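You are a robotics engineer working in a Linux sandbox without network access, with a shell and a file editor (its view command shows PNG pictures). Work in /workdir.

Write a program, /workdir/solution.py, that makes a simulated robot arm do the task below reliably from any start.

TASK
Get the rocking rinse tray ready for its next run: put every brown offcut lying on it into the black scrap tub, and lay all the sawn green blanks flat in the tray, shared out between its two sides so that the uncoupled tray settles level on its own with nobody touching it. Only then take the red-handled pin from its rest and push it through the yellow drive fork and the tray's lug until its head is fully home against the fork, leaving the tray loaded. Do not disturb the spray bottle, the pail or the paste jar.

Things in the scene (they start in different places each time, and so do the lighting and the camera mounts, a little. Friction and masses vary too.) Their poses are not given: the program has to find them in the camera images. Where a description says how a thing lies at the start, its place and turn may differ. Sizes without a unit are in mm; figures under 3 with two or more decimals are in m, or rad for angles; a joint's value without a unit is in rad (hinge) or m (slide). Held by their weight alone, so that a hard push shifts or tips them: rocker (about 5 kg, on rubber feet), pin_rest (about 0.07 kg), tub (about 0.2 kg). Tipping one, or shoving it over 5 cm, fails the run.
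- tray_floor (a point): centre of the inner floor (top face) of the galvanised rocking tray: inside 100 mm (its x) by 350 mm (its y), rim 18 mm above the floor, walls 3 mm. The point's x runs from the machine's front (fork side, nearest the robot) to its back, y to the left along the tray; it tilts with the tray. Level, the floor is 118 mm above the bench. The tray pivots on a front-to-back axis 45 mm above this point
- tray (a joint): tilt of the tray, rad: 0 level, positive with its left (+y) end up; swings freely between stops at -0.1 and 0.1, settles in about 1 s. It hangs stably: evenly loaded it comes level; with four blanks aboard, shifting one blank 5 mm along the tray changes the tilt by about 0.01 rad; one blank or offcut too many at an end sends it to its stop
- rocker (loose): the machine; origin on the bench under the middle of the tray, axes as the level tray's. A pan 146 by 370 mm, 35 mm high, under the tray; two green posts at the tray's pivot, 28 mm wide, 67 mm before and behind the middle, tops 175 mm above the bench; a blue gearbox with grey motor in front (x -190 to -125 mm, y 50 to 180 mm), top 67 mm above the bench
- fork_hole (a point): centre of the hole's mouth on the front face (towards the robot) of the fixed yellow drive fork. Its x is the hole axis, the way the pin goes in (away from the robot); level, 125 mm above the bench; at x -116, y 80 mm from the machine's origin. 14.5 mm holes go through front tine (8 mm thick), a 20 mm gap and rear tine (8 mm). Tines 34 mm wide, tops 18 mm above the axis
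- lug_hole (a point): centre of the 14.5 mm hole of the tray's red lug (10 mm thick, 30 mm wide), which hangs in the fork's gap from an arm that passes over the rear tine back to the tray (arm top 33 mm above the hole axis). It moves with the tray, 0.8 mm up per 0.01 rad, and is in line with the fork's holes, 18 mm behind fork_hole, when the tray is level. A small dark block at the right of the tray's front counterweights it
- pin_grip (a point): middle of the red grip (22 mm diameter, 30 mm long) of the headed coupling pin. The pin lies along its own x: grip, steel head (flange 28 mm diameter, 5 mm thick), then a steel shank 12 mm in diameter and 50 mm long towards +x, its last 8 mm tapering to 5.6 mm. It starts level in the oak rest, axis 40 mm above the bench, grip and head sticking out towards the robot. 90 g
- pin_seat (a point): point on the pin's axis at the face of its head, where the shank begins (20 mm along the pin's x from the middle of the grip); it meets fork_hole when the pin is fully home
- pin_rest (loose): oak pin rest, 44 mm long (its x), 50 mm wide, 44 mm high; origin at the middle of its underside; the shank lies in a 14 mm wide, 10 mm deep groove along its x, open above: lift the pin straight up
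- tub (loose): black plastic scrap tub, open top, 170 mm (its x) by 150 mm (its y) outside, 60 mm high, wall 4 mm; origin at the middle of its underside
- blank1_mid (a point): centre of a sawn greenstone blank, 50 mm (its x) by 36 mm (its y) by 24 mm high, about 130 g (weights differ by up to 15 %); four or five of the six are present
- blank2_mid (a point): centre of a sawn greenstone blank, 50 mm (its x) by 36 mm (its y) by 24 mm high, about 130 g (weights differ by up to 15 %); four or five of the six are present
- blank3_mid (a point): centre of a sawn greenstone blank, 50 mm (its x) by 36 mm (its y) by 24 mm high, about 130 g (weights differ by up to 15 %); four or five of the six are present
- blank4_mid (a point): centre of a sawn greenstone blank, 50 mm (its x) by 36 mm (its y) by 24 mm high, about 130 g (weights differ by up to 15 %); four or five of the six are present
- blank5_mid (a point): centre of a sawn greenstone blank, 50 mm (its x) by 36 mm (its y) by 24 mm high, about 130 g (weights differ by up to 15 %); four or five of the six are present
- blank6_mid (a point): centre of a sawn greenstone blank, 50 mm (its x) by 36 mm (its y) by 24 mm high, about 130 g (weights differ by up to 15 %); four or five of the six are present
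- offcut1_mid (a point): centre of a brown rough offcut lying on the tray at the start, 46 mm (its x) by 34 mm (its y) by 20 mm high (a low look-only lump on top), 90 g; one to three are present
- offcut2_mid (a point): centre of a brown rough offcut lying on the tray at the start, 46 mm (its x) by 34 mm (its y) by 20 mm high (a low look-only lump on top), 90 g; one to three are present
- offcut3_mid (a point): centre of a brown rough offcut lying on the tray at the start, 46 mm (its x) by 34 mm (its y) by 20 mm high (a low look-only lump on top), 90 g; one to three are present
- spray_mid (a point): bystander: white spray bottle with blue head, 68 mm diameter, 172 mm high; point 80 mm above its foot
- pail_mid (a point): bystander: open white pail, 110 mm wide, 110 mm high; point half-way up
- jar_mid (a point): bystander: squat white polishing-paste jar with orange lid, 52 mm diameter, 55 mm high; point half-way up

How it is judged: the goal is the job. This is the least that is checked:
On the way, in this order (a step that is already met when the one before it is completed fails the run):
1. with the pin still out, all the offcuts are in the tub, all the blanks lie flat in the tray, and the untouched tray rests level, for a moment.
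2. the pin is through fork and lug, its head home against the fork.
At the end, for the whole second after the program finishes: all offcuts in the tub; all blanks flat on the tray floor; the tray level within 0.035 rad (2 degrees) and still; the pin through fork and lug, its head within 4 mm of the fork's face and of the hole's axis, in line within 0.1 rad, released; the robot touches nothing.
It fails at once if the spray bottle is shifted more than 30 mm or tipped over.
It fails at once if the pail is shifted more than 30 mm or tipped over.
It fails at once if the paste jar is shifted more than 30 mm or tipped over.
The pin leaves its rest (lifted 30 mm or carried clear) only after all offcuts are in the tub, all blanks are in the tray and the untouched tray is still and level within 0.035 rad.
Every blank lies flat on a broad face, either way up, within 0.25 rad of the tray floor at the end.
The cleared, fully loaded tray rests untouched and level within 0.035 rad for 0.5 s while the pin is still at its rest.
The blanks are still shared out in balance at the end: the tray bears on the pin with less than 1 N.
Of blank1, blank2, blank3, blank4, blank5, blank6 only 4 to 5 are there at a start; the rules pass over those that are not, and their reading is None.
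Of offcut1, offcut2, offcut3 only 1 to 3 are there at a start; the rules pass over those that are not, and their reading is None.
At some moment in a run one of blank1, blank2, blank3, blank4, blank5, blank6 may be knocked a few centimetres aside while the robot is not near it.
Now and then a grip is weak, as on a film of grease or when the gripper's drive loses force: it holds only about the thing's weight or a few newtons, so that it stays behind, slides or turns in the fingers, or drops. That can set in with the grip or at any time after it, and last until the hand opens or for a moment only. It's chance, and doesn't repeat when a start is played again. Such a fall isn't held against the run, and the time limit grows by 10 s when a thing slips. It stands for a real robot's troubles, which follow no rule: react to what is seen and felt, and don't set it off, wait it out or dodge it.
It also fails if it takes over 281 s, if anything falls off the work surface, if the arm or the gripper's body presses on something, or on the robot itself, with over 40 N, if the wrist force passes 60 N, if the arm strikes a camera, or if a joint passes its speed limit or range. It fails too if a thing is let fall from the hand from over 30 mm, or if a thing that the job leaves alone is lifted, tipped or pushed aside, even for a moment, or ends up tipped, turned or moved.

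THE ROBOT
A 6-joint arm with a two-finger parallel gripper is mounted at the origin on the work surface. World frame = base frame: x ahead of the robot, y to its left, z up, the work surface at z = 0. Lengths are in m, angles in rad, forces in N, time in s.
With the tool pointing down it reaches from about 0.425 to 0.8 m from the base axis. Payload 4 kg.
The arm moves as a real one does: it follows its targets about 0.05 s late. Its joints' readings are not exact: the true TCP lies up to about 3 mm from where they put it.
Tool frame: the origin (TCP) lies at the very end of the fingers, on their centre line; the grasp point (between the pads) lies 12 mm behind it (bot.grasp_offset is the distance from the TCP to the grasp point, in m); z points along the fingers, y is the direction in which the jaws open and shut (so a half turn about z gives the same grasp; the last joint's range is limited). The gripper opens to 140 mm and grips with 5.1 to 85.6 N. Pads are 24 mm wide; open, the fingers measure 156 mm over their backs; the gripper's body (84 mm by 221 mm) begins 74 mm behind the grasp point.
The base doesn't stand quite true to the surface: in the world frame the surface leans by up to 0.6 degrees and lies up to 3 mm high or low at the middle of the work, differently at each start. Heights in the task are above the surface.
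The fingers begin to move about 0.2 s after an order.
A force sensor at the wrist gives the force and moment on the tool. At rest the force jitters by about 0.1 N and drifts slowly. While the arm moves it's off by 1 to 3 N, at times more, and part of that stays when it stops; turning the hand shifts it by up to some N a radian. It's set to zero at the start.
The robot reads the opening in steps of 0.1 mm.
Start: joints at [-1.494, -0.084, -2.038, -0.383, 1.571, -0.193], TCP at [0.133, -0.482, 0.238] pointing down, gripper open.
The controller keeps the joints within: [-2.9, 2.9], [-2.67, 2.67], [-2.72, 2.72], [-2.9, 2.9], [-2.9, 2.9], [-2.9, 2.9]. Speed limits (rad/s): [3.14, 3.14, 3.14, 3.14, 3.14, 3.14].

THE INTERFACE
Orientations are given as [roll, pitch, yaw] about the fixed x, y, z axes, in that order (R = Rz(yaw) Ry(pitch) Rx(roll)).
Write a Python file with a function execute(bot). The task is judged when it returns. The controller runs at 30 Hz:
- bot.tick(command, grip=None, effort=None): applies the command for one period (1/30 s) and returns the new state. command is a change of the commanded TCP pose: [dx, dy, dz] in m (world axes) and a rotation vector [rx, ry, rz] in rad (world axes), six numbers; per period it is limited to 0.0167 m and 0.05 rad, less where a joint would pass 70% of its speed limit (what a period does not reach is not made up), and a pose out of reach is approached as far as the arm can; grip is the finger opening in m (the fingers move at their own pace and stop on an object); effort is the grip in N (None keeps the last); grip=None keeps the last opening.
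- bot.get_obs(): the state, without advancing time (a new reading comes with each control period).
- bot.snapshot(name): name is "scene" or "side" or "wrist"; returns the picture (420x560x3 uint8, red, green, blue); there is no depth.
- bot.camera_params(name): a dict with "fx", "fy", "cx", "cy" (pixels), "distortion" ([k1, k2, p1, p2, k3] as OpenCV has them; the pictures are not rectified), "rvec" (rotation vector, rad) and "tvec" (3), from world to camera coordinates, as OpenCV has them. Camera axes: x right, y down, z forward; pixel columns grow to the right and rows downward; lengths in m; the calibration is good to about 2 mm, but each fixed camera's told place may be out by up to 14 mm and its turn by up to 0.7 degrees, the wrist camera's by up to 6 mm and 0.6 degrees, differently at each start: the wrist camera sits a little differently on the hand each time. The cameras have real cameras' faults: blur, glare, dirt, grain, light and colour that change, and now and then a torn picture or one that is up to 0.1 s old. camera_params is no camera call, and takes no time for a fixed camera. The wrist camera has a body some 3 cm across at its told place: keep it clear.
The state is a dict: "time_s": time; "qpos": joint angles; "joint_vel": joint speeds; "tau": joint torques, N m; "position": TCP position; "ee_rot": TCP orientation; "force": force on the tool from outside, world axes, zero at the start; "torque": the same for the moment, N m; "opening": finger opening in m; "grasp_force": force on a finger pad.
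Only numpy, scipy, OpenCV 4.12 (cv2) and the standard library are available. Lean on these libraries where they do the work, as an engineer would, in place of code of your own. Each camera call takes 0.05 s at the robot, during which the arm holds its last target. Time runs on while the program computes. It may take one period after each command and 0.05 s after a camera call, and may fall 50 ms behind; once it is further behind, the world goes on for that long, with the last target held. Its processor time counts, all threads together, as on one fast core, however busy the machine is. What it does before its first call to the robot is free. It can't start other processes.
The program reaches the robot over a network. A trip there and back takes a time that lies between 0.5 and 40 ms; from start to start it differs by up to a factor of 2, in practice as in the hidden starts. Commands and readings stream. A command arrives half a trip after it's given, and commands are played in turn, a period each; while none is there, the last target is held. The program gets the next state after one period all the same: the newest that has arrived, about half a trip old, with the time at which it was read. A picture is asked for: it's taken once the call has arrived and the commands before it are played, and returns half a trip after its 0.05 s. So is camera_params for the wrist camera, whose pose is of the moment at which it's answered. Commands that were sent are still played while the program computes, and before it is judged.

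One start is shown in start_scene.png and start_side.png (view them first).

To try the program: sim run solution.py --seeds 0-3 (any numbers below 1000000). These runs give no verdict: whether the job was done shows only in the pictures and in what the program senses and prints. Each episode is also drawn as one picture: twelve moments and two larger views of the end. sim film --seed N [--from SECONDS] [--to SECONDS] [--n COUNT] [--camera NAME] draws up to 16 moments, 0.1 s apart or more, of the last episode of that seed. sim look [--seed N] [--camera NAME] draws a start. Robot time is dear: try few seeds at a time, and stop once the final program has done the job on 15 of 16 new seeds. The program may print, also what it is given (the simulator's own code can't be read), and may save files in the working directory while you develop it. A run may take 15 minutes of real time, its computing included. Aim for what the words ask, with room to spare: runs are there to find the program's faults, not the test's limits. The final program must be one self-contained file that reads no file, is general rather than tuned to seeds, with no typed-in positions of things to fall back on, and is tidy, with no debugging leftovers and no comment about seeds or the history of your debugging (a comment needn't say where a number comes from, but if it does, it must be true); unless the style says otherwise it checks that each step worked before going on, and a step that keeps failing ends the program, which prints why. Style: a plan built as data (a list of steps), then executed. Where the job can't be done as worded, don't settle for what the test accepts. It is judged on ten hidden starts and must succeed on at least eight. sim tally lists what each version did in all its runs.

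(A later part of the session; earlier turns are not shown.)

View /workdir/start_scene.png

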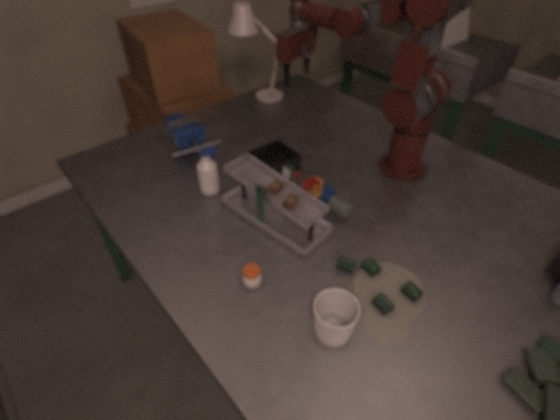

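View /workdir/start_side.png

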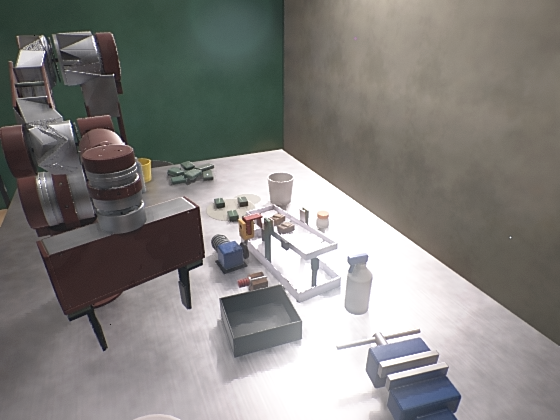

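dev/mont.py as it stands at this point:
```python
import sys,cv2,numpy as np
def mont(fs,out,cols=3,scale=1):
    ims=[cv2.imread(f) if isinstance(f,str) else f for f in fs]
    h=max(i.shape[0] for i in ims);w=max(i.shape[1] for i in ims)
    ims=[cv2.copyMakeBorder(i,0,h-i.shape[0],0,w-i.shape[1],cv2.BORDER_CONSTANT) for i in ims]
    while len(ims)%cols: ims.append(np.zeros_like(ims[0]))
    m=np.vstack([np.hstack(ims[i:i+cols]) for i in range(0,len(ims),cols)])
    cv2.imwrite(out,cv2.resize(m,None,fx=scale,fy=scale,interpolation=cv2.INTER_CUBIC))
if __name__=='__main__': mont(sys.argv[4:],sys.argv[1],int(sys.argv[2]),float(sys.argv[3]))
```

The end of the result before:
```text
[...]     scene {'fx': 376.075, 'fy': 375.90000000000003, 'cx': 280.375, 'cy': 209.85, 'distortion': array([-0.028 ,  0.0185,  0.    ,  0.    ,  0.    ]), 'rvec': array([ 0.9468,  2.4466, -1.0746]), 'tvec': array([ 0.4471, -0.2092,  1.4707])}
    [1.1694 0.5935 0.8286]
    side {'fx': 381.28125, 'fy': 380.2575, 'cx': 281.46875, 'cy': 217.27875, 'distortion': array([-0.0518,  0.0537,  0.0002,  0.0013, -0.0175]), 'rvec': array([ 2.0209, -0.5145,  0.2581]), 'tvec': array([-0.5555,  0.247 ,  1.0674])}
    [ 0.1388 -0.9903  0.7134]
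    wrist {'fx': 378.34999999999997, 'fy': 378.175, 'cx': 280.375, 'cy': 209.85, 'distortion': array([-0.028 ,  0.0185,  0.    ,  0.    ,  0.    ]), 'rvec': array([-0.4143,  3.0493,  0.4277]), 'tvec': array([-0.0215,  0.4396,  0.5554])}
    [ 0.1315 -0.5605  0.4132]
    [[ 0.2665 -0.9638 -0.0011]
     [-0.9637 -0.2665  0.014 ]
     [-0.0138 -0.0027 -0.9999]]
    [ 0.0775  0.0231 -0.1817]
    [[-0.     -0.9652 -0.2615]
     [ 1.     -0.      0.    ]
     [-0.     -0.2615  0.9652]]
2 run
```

```bash
cd /workdir; mkdir -p data; cat > dev/p1.py <<'E'
import numpy as np,cv2,pickle,os
from scipy.spatial.transform import Rotation as R
def down(yaw,tilt=0): return R.from_euler('z',yaw)*R.from_euler('y',-tilt)*R.from_euler('x',np.pi)
def execute(bot):
    np.set_printoptions(precision=4,suppress=True)
    o=bot.get_obs();st={'p':o['position'].copy(),'r':R.from_euler('xyz',o['ee_rot'])}
    log=[]
    def move(p,r):
        p=np.array(p);dp=p-st['p'];dr=(r*st['r'].inv()).as_rotvec()
        n=int(max(np.linalg.norm(dp)/0.4,np.linalg.norm(dr)/1.2,0.3)*1.57*30)+1
        s=np.diff((1-np.cos(np.linspace(0,np.pi,n+1)))/2)
        for k in s: o=bot.tick(np.r_[dp*k,dr*k])
        st['p']=p;st['r']=r
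        e=[]
        for k in range(10):
            o=bot.tick(np.zeros(6));e.append(np.linalg.norm(o['position']-p)*1000)
        print(round(o['time_s'],2),np.round(e,1),o['position']-p,(R.from_euler('xyz',o['ee_rot'])*r.inv()).as_rotvec(),o['qpos'],o['force'])
    def snap(n='wrist'):
        log.append(dict(name=n,img=bot.snapshot(n),cam=bot.camera_params(n),obs=bot.get_obs()))
    snap('scene');snap('side');snap()
    for az in (-0.7,0,0.7):
        move([.58*np.cos(az),.58*np.sin(az),.36],down(az,.26));snap()
    move([.58,0,.23],down(0,0));snap()
    move([.55,0.0,.23],down(1.4,0));snap()
    move([.48,0.05,.2],down(2.6,0));snap()
    k=len(os.listdir('data'));pickle.dump(log,open(f'data/s{k}.pkl','wb'))
E
for s in 0 1 4 5; do sim run dev/p1.py --seeds $s; done; ls data
python3 - <<'E'
import pickle,sys;sys.path.insert(0,'dev')
from mont import *
L=[pickle.load(open(f'data/s{k}.pkl','rb')) for k in range(4)]
mont([e['img'][...,::-1] for l in L for e in l[3:6]],'dev/a.png',3)
mont([e['img'][...,::-1] for l in L for e in l[6:]],'dev/b.png',3)
E
```

View /workdir/dev/a.png

View /workdir/dev/b.png

```text
seed 0: ran (13.55 s)
  peaks (forces smoothed over 0.04 s; joint_speed as a share of its limit): {'wrist_N': 1.61, 'joint_speed': 0.38}
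  printed:
    1.92 [1.3 1.2 1.1 1.2 1.3 1.5 1.7 1.7 1.6 1.6] [-0.0002 -0.0012  0.0011] [-0.0036 -0.0027 -0.0006] [-0.8892 -0.0712 -1.8421 -0.4603  1.6189 -0.1825] [-1.1278 -0.2288 -0.6499]
    3.88 [1.  1.  1.3 1.5 1.5 1.5 1.7 1.7 1.8 1.9] [-0.0001 -0.0014  0.0012] [-0.0011 -0.0049 -0.0004] [-0.1901 -0.0739 -1.8444 -0.4603  1.6191 -0.1835] [-2.306  -1.2942 -0.6086]
    5.86 [1.5 1.4 1.5 1.6 1.7 1.7 1.8 1.8 1.9 1.9] [ 0.     -0.0015  0.0012] [ 0.0022 -0.0044 -0.0005] [ 0.51   -0.0766 -1.847  -0.4601  1.619  -0.1833] [-2.5231 -2.5093 -0.5348]
    7.93 [2.1 2.  1.7 1.5 1.5 1.5 1.4 1.3 1.4 1.4] [ 0.    -0.001  0.001] [-0.0007 -0.0047  0.0002] [-0.1675  0.1773 -1.7931 -0.4044  1.5708 -0.1677] [-2.2958 -0.8115 -0.0033]
    10.18 [1.8 1.7 1.7 1.7 1.9 1.9 2.  2.  1.9 2. ] [ 0.0001 -0.0012  0.0015] [ 0.0043 -0.0023  0.    ] [-0.1792  0.0856 -1.8936 -0.41    1.5754 -1.5793] [-1.5878 -3.9396  0.1449]
    12.18 [2.  2.  2.  2.1 2.1 2.1 2.  2.  2.  2. ] [ 0.0002 -0.0014  0.0015] [ 0.0034  0.0028 -0.0003] [-0.1003 -0.0826 -2.1656 -0.5091  1.5739 -2.7   ] [ 0.9567 -3.9626  0.0659]
seed 0 drawn, picture: /workdir/pics/film_3_0.png
1 run
seed 1: ran (13.52 s)
  peaks (forces smoothed over 0.04 s; joint_speed as a share of its limit): {'wrist_N': 1.72, 'joint_speed': 0.39}
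  printed:
    1.91 [6.3 6.5 6.6 6.6 6.6 6.8 7.  7.1 7.1 7.3] [ 0.0001 -0.0046  0.0056] [-0.0105 -0.0083 -0.0009] [-0.893  -0.0702 -1.8345 -0.4624  1.6198 -0.1858] [0.3776 1.1581 0.424 ]
    3.88 [6.9 6.9 7.2 7.4 7.4 7.5 7.5 7.6 7.7 7.7] [ 0.0002 -0.0049  0.006 ] [-0.0028 -0.014  -0.0007] [-0.1968 -0.08   -1.8429 -0.4616  1.6208 -0.1897] [0.0368 2.2874 0.0368]
    5.85 [7.2 7.1 7.4 7.5 7.5 7.6 7.6 7.7 7.7 7.8] [ 0.0003 -0.0049  0.006 ] [ 0.0068 -0.0124 -0.0008] [ 0.5037 -0.0904 -1.8525 -0.4607  1.6207 -0.1892] [-0.6065  2.3741  0.2933]
    7.92 [7.6 7.6 7.5 7.4 7.4 7.3 7.2 7.3 7.3 7.4] [ 0.0004 -0.0045  0.0058] [-0.0025 -0.0138  0.0004] [-0.1734  0.1678 -1.7952 -0.4062  1.5708 -0.1737] [0.2002 1.7019 0.1594]
    10.15 [7.9 7.8 7.8 7.8 7.9 7.9 7.9 7.9 7.9 7.9] [ 0.0005 -0.0047  0.0063] [ 0.0129 -0.0057  0.0002] [-0.1898  0.0785 -1.8862 -0.3971  1.5845 -1.5899] [-1.1596  2.7028  0.0408]
    12.15 [7.7 7.7 7.8 7.9 7.9 7.9 7.8 7.8 7.8 7.9] [ 0.0004 -0.0049  0.0062] [ 0.0095  0.01   -0.0003] [-0.1105 -0.0888 -2.1478 -0.4773  1.5791 -2.7103] [-2.3443  1.3603 -0.1044]
seed 1 drawn, picture: /workdir/pics/film_4_1.png
1 run
seed 4: ran (13.56 s)
  peaks (forces smoothed over 0.04 s; joint_speed as a share of its limit): {'wrist_N': 1.71, 'joint_speed': 0.39}
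  printed:
    1.92 [6.3 6.5 6.6 6.5 6.5 6.7 6.9 7.1 7.1 7.2] [ 0.0001 -0.0046  0.0056] [-0.0104 -0.0083 -0.0009] [-0.893  -0.0702 -1.8346 -0.4624  1.6198 -0.1858] [ 0.496  -0.1326 -0.0255]
    3.89 [6.8 6.9 7.2 7.4 7.4 7.4 7.5 7.6 7.6 7.7] [ 0.0002 -0.0049  0.006 ] [-0.0028 -0.0139 -0.0008] [-0.1968 -0.08   -1.8429 -0.4616  1.6208 -0.1896] [ 1.1266 -0.3731 -0.0037]
    5.87 [7.1 7.1 7.4 7.5 7.5 7.5 7.6 7.7 7.7 7.7] [ 0.0003 -0.0049  0.006 ] [ 0.0068 -0.0124 -0.0008] [ 0.5037 -0.0903 -1.8524 -0.4607  1.6207 -0.1891] [ 1.7563 -0.1799 -0.3265]
    7.94 [7.6 7.6 7.5 7.4 7.3 7.3 7.2 7.2 7.3 7.3] [ 0.0004 -0.0045  0.0058] [-0.0024 -0.0137  0.0003] [-0.1733  0.1679 -1.7952 -0.4061  1.5707 -0.1737] [ 1.286  -0.1147  0.0022]
    10.18 [7.9 7.8 7.8 7.8 7.9 7.9 7.9 7.9 7.9 7.9] [ 0.0005 -0.0047  0.0063] [ 0.0128 -0.0057  0.0002] [-0.1898  0.0784 -1.8863 -0.3971  1.5845 -1.5899] [2.0917 0.6191 0.1389]
    12.18 [7.7 7.7 7.8 7.9 7.8 7.8 7.8 7.8 7.8 7.8] [ 0.0004 -0.0048  0.0061] [ 0.0095  0.0099 -0.0002] [-0.1105 -0.0888 -2.1479 -0.4774  1.5791 -2.7103] [1.4076 1.4592 0.3028]
seed 4 drawn, picture: /workdir/pics/film_5_4.png
1 run
seed 5: ran (13.56 s)
  peaks (forces smoothed over 0.04 s; joint_speed as a share of its limit): {'wrist_N': 1.7, 'joint_speed': 0.39}
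  printed:
    1.93 [6.3 6.5 6.6 6.6 6.6 6.8 7.  7.1 7.1 7.2] [ 0.     -0.0046  0.0056] [-0.0104 -0.0083 -0.0011] [-0.8931 -0.0702 -1.8346 -0.4624  1.6198 -0.1858] [-0.8302  0.3202 -0.3447]
    3.9 [6.8 6.9 7.2 7.4 7.4 7.4 7.6 7.6 7.7 7.7] [ 0.0001 -0.0049  0.006 ] [-0.0028 -0.0139 -0.0009] [-0.1969 -0.0802 -1.8432 -0.4616  1.6208 -0.1896] [-1.1544 -0.941  -0.7837]
    5.87 [7.2 7.1 7.4 7.5 7.5 7.6 7.6 7.7 7.7 7.8] [ 0.0003 -0.005   0.006 ] [ 0.0068 -0.0124 -0.0009] [ 0.5037 -0.0906 -1.8527 -0.4607  1.6206 -0.189 ] [-0.6714 -2.0566 -0.1387]
    7.94 [7.6 7.6 7.5 7.4 7.4 7.3 7.2 7.3 7.3 7.3] [ 0.0003 -0.0046  0.0057] [-0.0025 -0.0137  0.0002] [-0.1734  0.1677 -1.7954 -0.4062  1.5707 -0.1736] [-0.529  -0.8522 -0.0138]
    10.18 [7.9 7.8 7.8 7.8 7.9 7.9 7.9 7.9 7.9 7.9] [ 0.0004 -0.0047  0.0063] [ 0.0128 -0.0058  0.    ] [-0.1899  0.0782 -1.8866 -0.3973  1.5845 -1.5899] [ 0.7312 -1.666  -0.0567]
    12.18 [7.8 7.7 7.8 7.9 7.9 7.9 7.8 7.8 7.9 7.9] [ 0.0003 -0.0049  0.0062] [ 0.0095  0.0099 -0.0004] [-0.1106 -0.0891 -2.1481 -0.4774  1.5792 -2.7102] [ 1.3733 -1.5981  0.2406]
seed 5 drawn, picture: /workdir/pics/film_6_5.png
1 run
s0.pkl
s1.pkl
s2.pkl
s3.pkl
```

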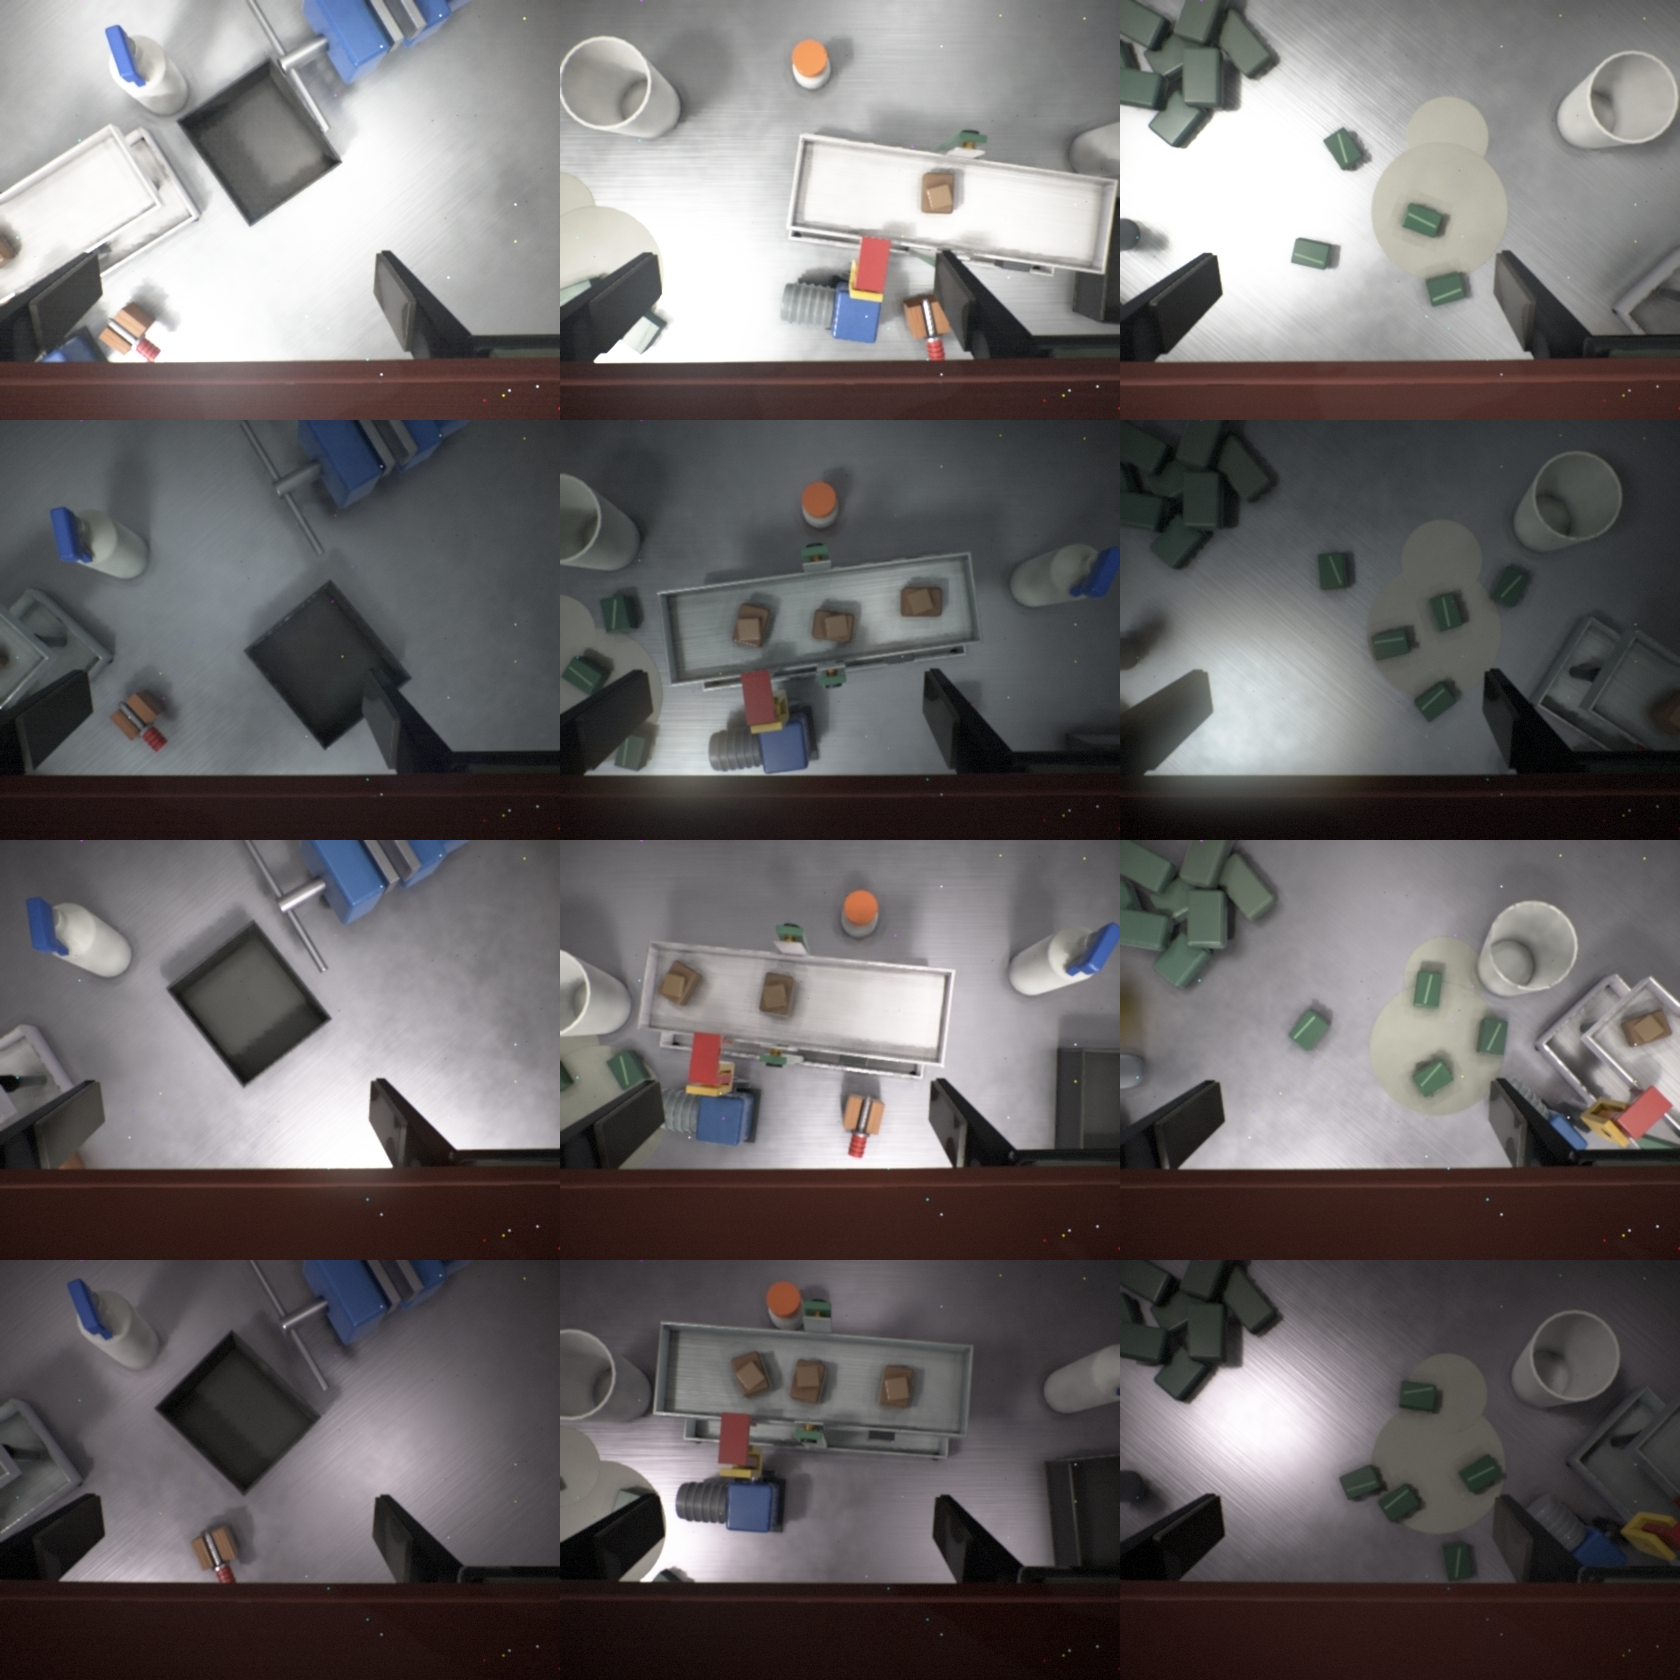

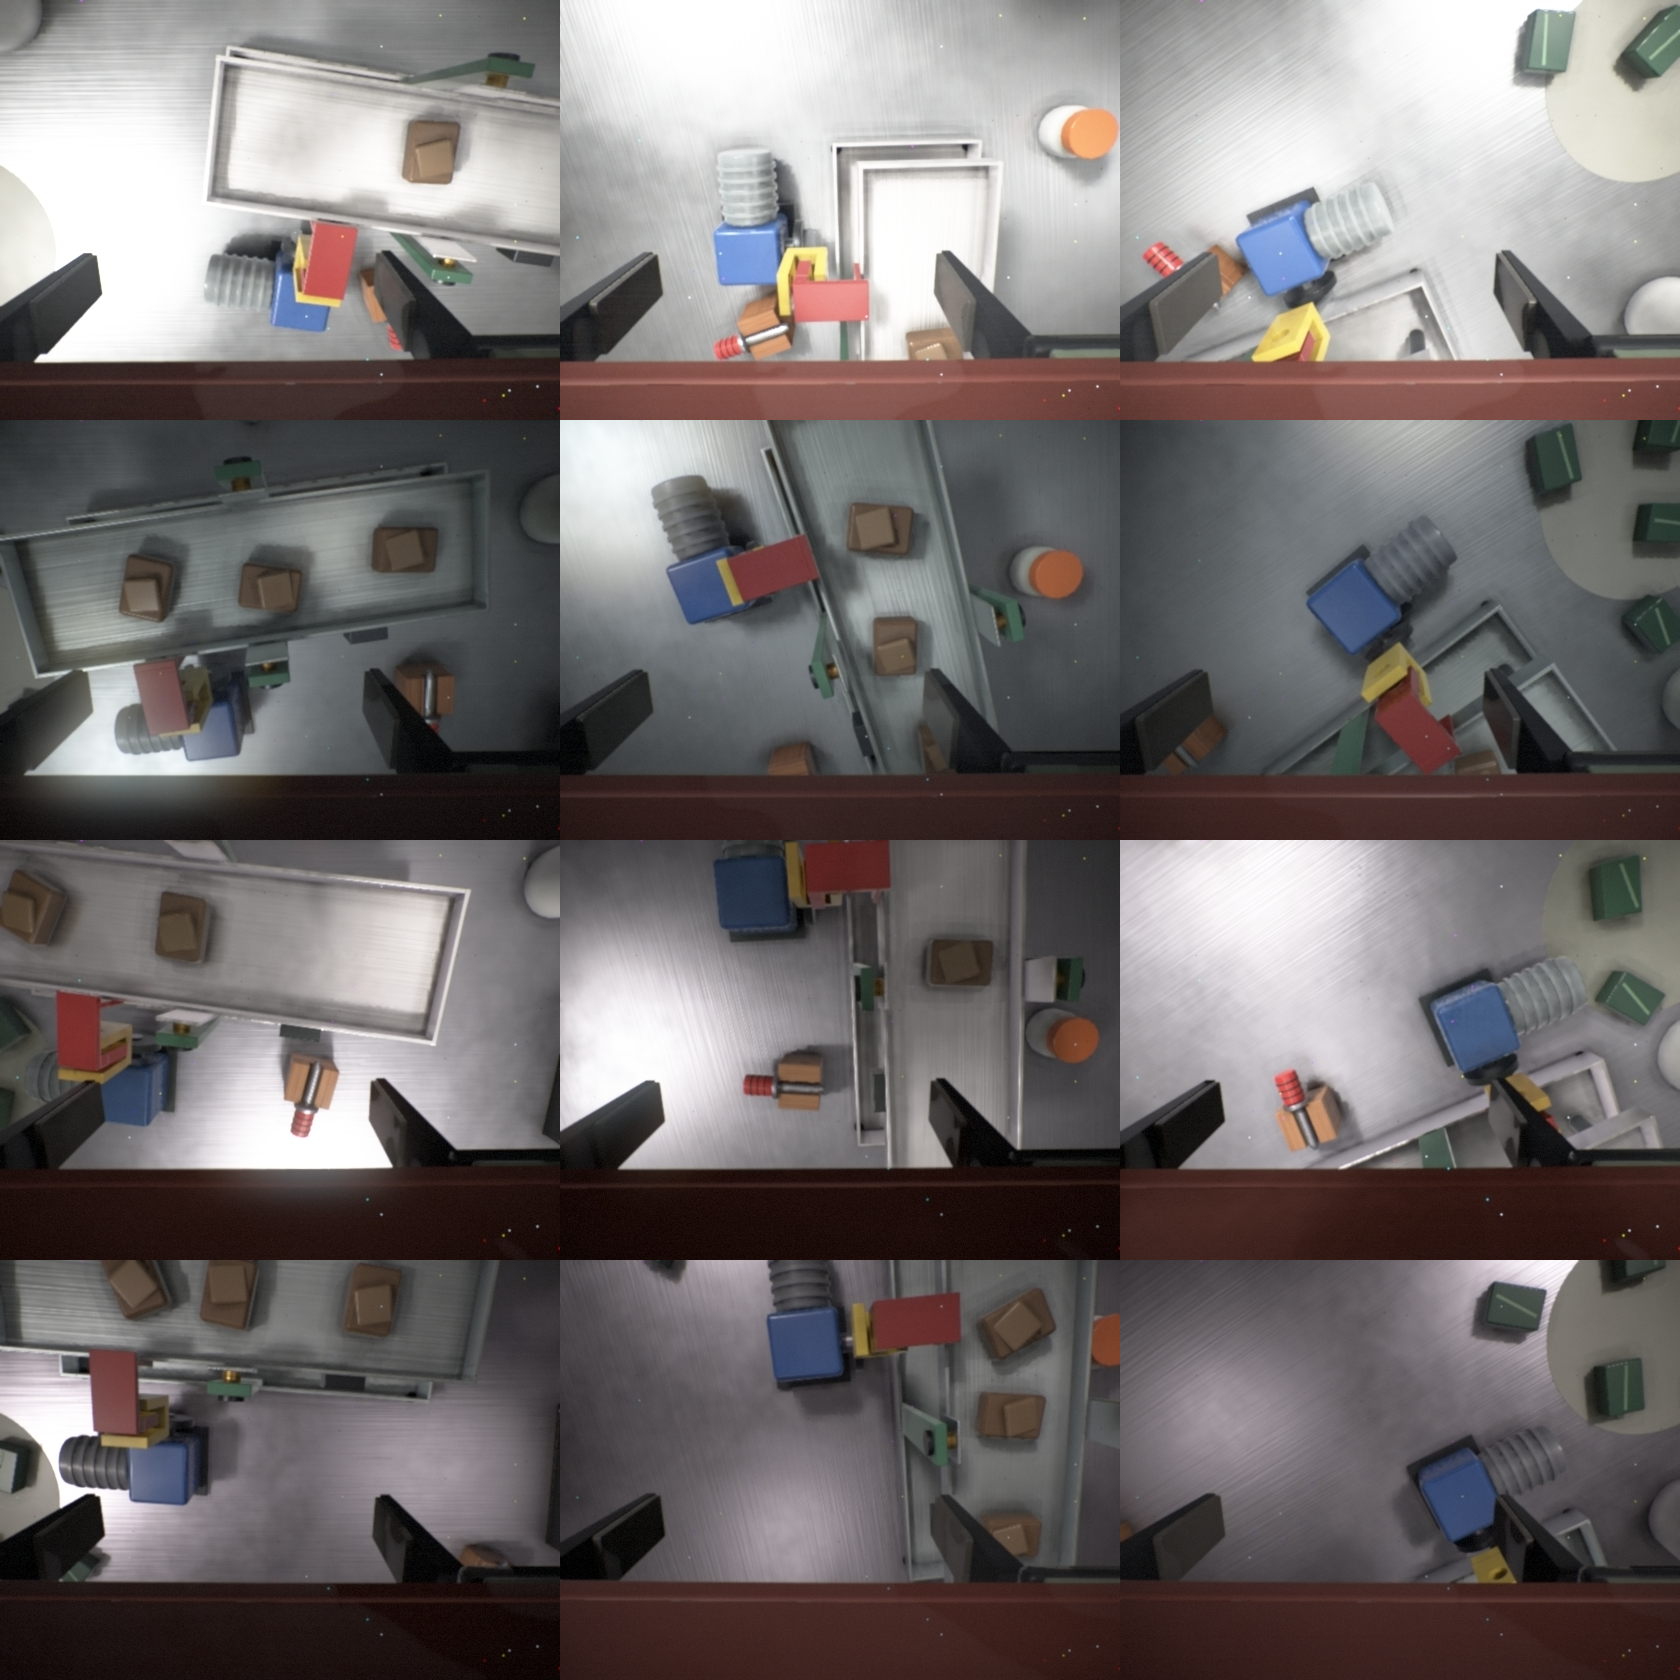

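```bash
cd /workdir; python3 - <<'E'
import pickle,sys;sys.path.insert(0,'dev')
from mont import *
L=[pickle.load(open(f'data/s{k}.pkl','rb')) for k in range(4)]
def c(k,i,x,y,w=140):
    im=L[k][i]['img'][...,::-1][y:y+w,x:x+w]
    im=(255*(im/255)**.75).astype('uint8')
    return cv2.resize(im,(520,520),interpolation=cv2.INTER_CUBIC)
mont([c(0,7,190,210),c(1,8,230,210),c(2,6,30,130),c(2,7,410,70),c(2,7,170,170),c(2,6,350,220),c(0,2,0,230),c(2,5,420,200),c(3,7,260,10)],'dev/a.png',3)
from scipy.spatial.transform import Rotation as R
def bp(e,u,v,z):
    c=e['cam'];Rc=R.from_rotvec(c['rvec']).as_matrix();p=-Rc.T@c['tvec'];d=Rc.T@[(u-c['cx'])/c['fx'],(v-c['cy'])/c['fy'],1];return (p+d*(z-p[2])/d[2]).round(3)
print('lug',bp(L[0][4],312,265,.158),bp(L[1][4],198,278,.158),bp(L[2][4],146,218,.158),bp(L[3][4],174,178,.158))
print('pin',bp(L[0][3],148,350,.04),bp(L[1][3],153,320,.04),bp(L[2][4],297,305,.04),bp(L[3][3],226,315,.04))
print('tub',bp(L[0][3],260,140,.06),bp(L[1][3],328,243,.06),bp(L[2][3],248,163,.06),bp(L[3][3],238,150,.06))
print('blanks',bp(L[0][5],190,253,.024),bp(L[0][5],325,290,.024),bp(L[0][5],222,148,.024),bp(L[1][5],392,163,.024),bp(L[3][5],338,300,.024),'pile',bp(L[0][5],60,125,.024),bp(L[0][5],130,50,.024))
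E
```

View /workdir/dev/a.png

View /workdir/pics/film_3_0.png

```text
lug [ 0.549 -0.058  0.158] [0.537 0.059 0.158] [0.601 0.115 0.158] [0.644 0.085 0.158]
pin [ 0.419 -0.149  0.04 ] [ 0.449 -0.185  0.04 ] [ 0.48  -0.052  0.04 ] [ 0.389 -0.266  0.04 ]
tub [ 0.537 -0.449  0.06 ] [ 0.377 -0.436  0.06 ] [ 0.527 -0.423  0.06 ] [ 0.548 -0.424  0.06 ]
blanks [0.351 0.43  0.024] [0.434 0.251 0.024] [0.494 0.491 0.024] [0.636 0.291 0.024] [0.437 0.225 0.024] pile [0.372 0.686 0.024] [0.516 0.679 0.024]
```

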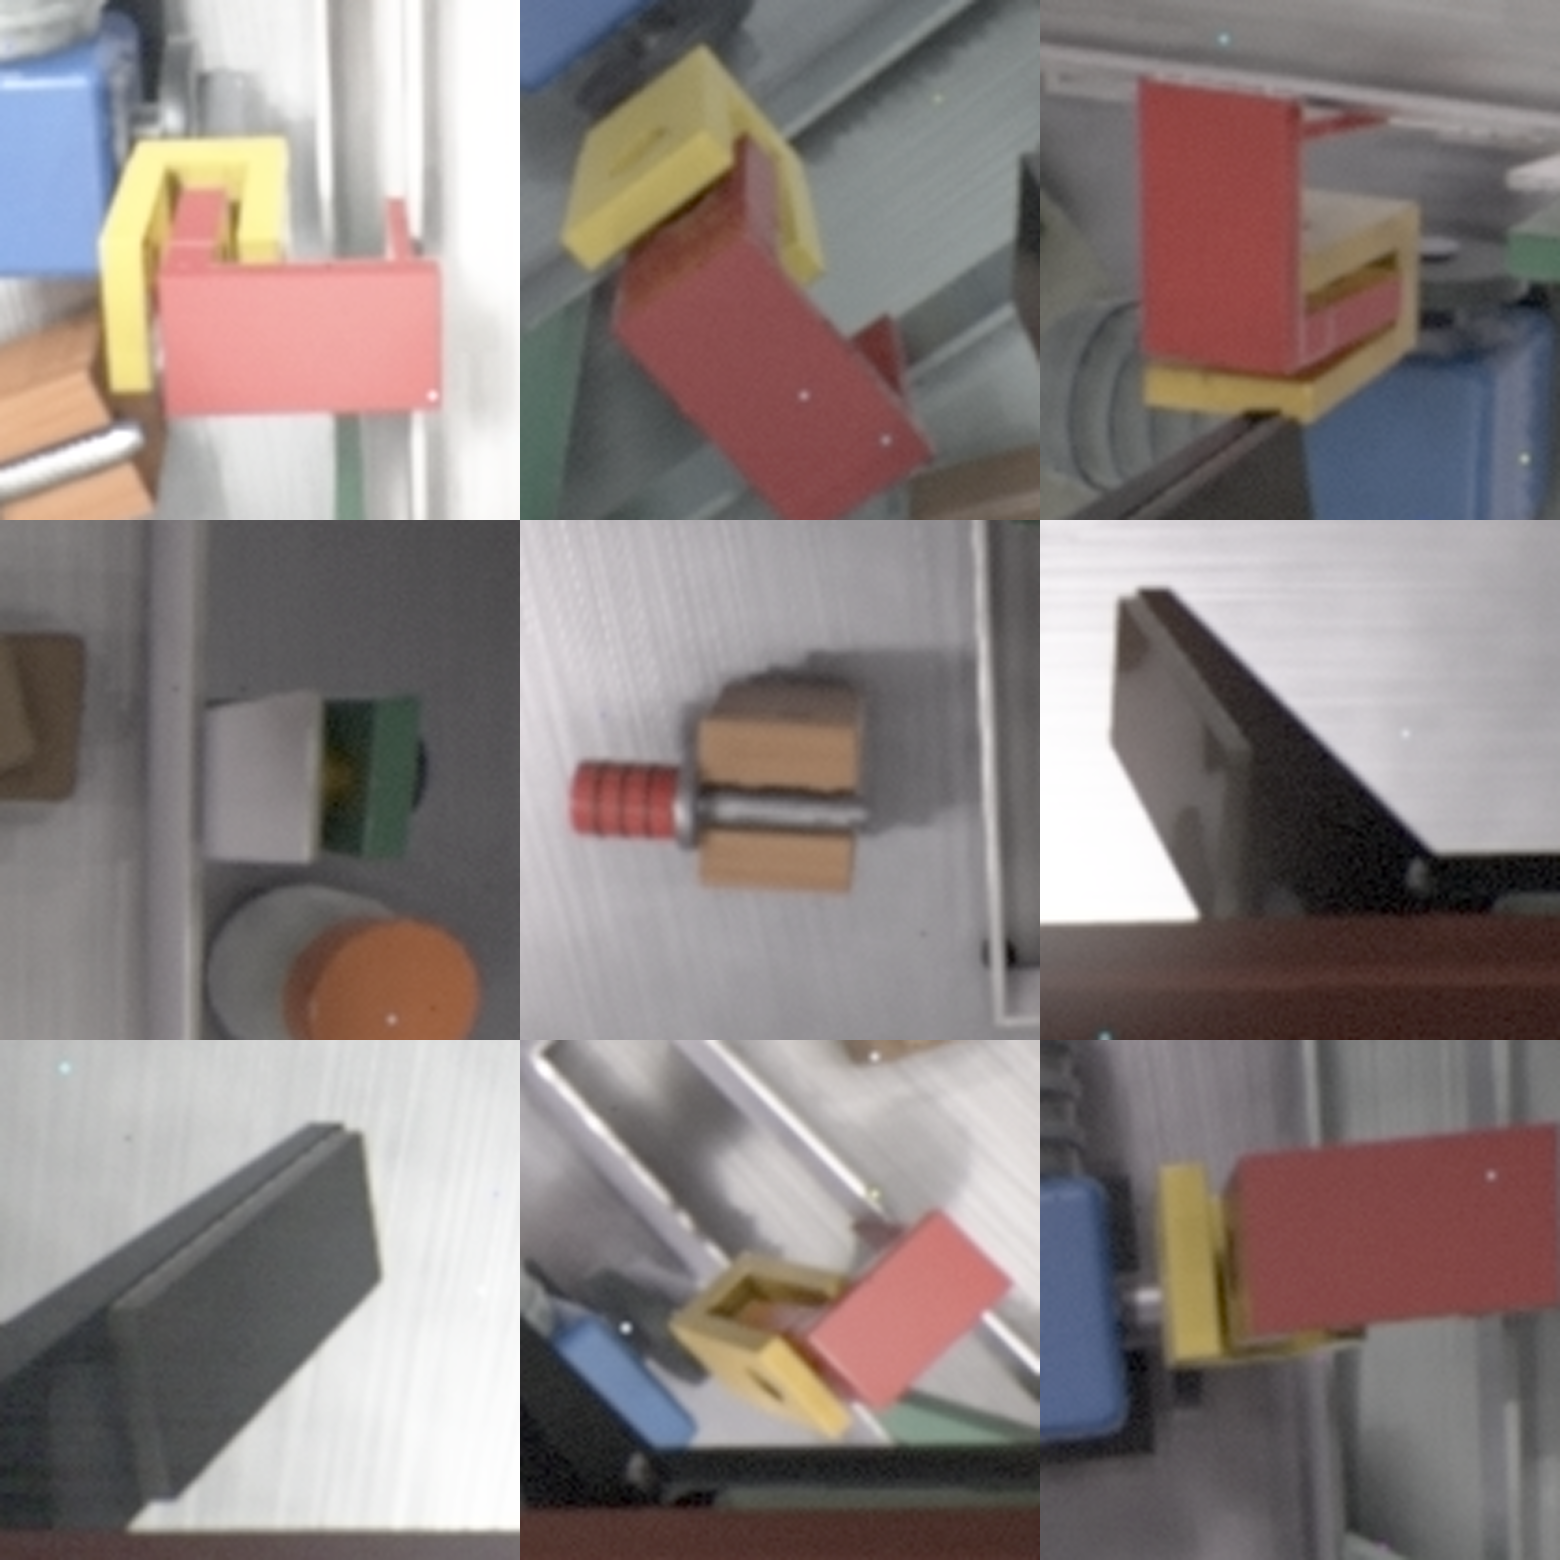

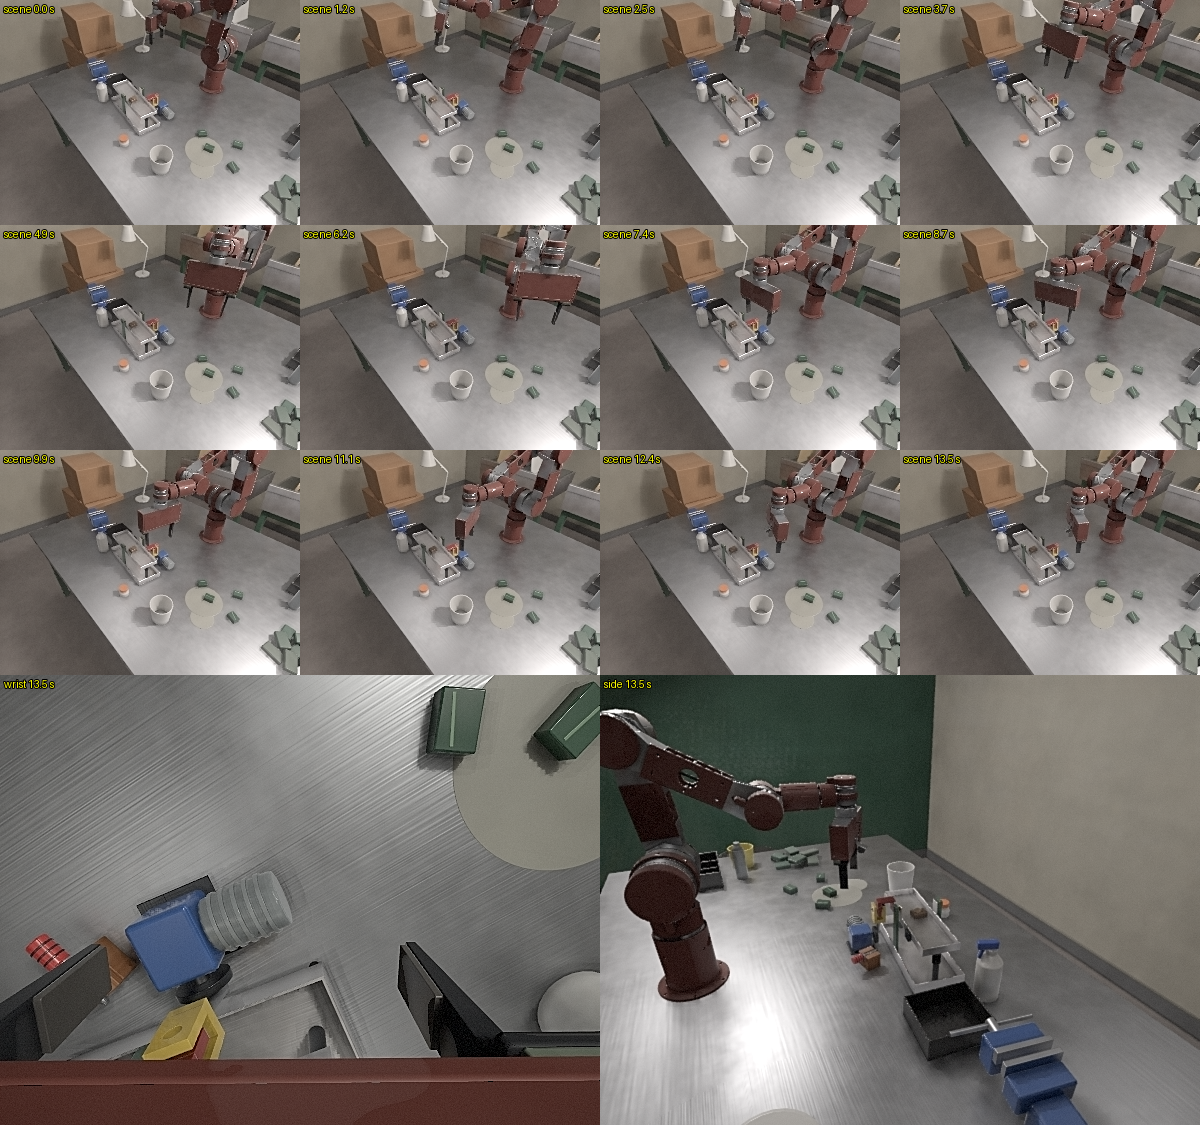

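```bash
cd /workdir; python3 - <<'E'
import pickle,sys;sys.path.insert(0,'dev')
from mont import *
L=[pickle.load(open(f'data/s{k}.pkl','rb')) for k in range(4)]
def hsv(k,i):
    im=cv2.GaussianBlur(L[k][i]['img'].astype('float32'),(0,0),.8)
    s=im[:330:4,::4].reshape(-1,3);s=s[(s.max(1)<240)&(s.min(1)>20)]
    im=im/np.median(s/s.mean(1,keepdims=True),0)
    return cv2.cvtColor(im+4,cv2.COLOR_RGB2HSV)
P={'blank':[(0,5,300,225),(0,5,190,259),(0,4,88,335),(1,5,208,152),(1,5,395,168),(1,4,70,332),(2,5,303,148),(3,5,334,300),(3,5,298,142),(3,8,20,195)],
'puddle':[(0,5,350,200),(1,5,350,225),(2,5,280,200),(3,5,310,190)],'bench':[(1,5,450,200),(1,5,540,20),(1,5,150,300),(3,5,540,20),(3,5,150,250),(2,5,300,30)],
'offcut':[(0,4,378,178),(0,7,370,345),(1,4,195,190),(1,4,362,180),(2,4,217,153),(3,4,338,112),(2,7,400,120)],
'oak':[(0,4,355,315),(1,3,125,295),(2,7,240,235),(3,3,203,290)],'lid':[(0,4,250,58),(1,4,258,78)],
'arm':[(0,4,312,265),(0,7,270,300),(1,4,198,278),(2,4,146,218),(2,5,520,272),(3,4,174,178)],'grip':[(0,3,148,350),(1,3,153,320),(2,7,198,245)],
'fork':[(0,4,305,296),(0,7,222,290),(1,4,205,307),(2,6,90,235),(3,7,300,70)],'post':[(0,4,412,138),(1,4,255,131),(2,4,228,93)],'blue':[(0,4,295,320),(1,4,225,330),(1,3,65,115),(2,4,160,280)],'tub':[(0,3,260,140),(1,3,328,243),(2,3,248,163)]}
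for n,ps in P.items(): print(n,[tuple(round(float(x),2) for x in hsv(k,i)[v,u]) for k,i,u,v in ps])
o=[]
for k in range(4):
  for i in (3,4,5):
    h=hsv(k,i);h[...,2]=np.clip(h[...,1]*600,0,255);h[...,1]=1;o.append(cv2.cvtColor(h,cv2.COLOR_HSV2BGR).astype('uint8'))
mont(o,'dev/a.png',3,.85)
E
```

View /workdir/dev/a.png

```text
blank [(138.73, 0.25, 116.91), (124.41, 0.13, 173.9), (103.91, 0.03, 236.88), (134.23, 0.21, 62.21), (144.0, 0.22, 47.12), (98.77, 0.12, 84.96), (132.67, 0.24, 121.74), (136.63, 0.25, 49.91), (135.59, 0.29, 60.46), (94.5, 0.0, 112.36)]
puddle [(49.59, 0.08, 190.31), (37.65, 0.09, 101.82), (67.11, 0.1, 199.88), (74.5, 0.1, 100.09)]
bench [(195.51, 0.02, 67.82), (226.02, 0.04, 48.04), (15.5, 0.02, 222.89), (250.58, 0.01, 41.98), (224.6, 0.0, 148.79), (268.8, 0.0, 144.66)]
offcut [(26.39, 0.3, 164.31), (26.98, 0.24, 197.47), (25.21, 0.32, 95.07), (27.06, 0.34, 108.45), (34.8, 0.32, 115.75), (31.13, 0.35, 83.01), (34.94, 0.32, 69.22)]
oak [(24.18, 0.45, 203.84), (24.36, 0.25, 80.16), (27.24, 0.44, 136.64), (30.67, 0.36, 124.3)]
lid [(25.51, 0.57, 248.43), (18.16, 0.61, 156.94)]
arm [(1.21, 0.52, 219.49), (2.45, 0.39, 241.94), (1.96, 0.46, 122.11), (2.72, 0.61, 163.99), (4.66, 0.47, 194.82), (4.45, 0.49, 117.97)]
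grip [(355.98, 0.39, 201.96), (0.07, 0.55, 106.46), (3.9, 0.57, 124.8)]
fork [(50.33, 0.43, 252.95), (52.19, 0.47, 255.71), (41.0, 0.45, 157.82), (41.34, 0.56, 134.55), (48.87, 0.57, 141.5)]
post [(133.45, 0.2, 126.89), (135.69, 0.24, 95.84), (114.17, 0.21, 113.06)]
blue [(219.95, 0.46, 203.17), (226.09, 0.28, 120.05), (224.38, 0.54, 138.93), (219.58, 0.42, 133.59)]
tub [(34.33, 0.03, 139.05), (22.31, 0.03, 54.69), (74.85, 0.07, 99.3)]
```

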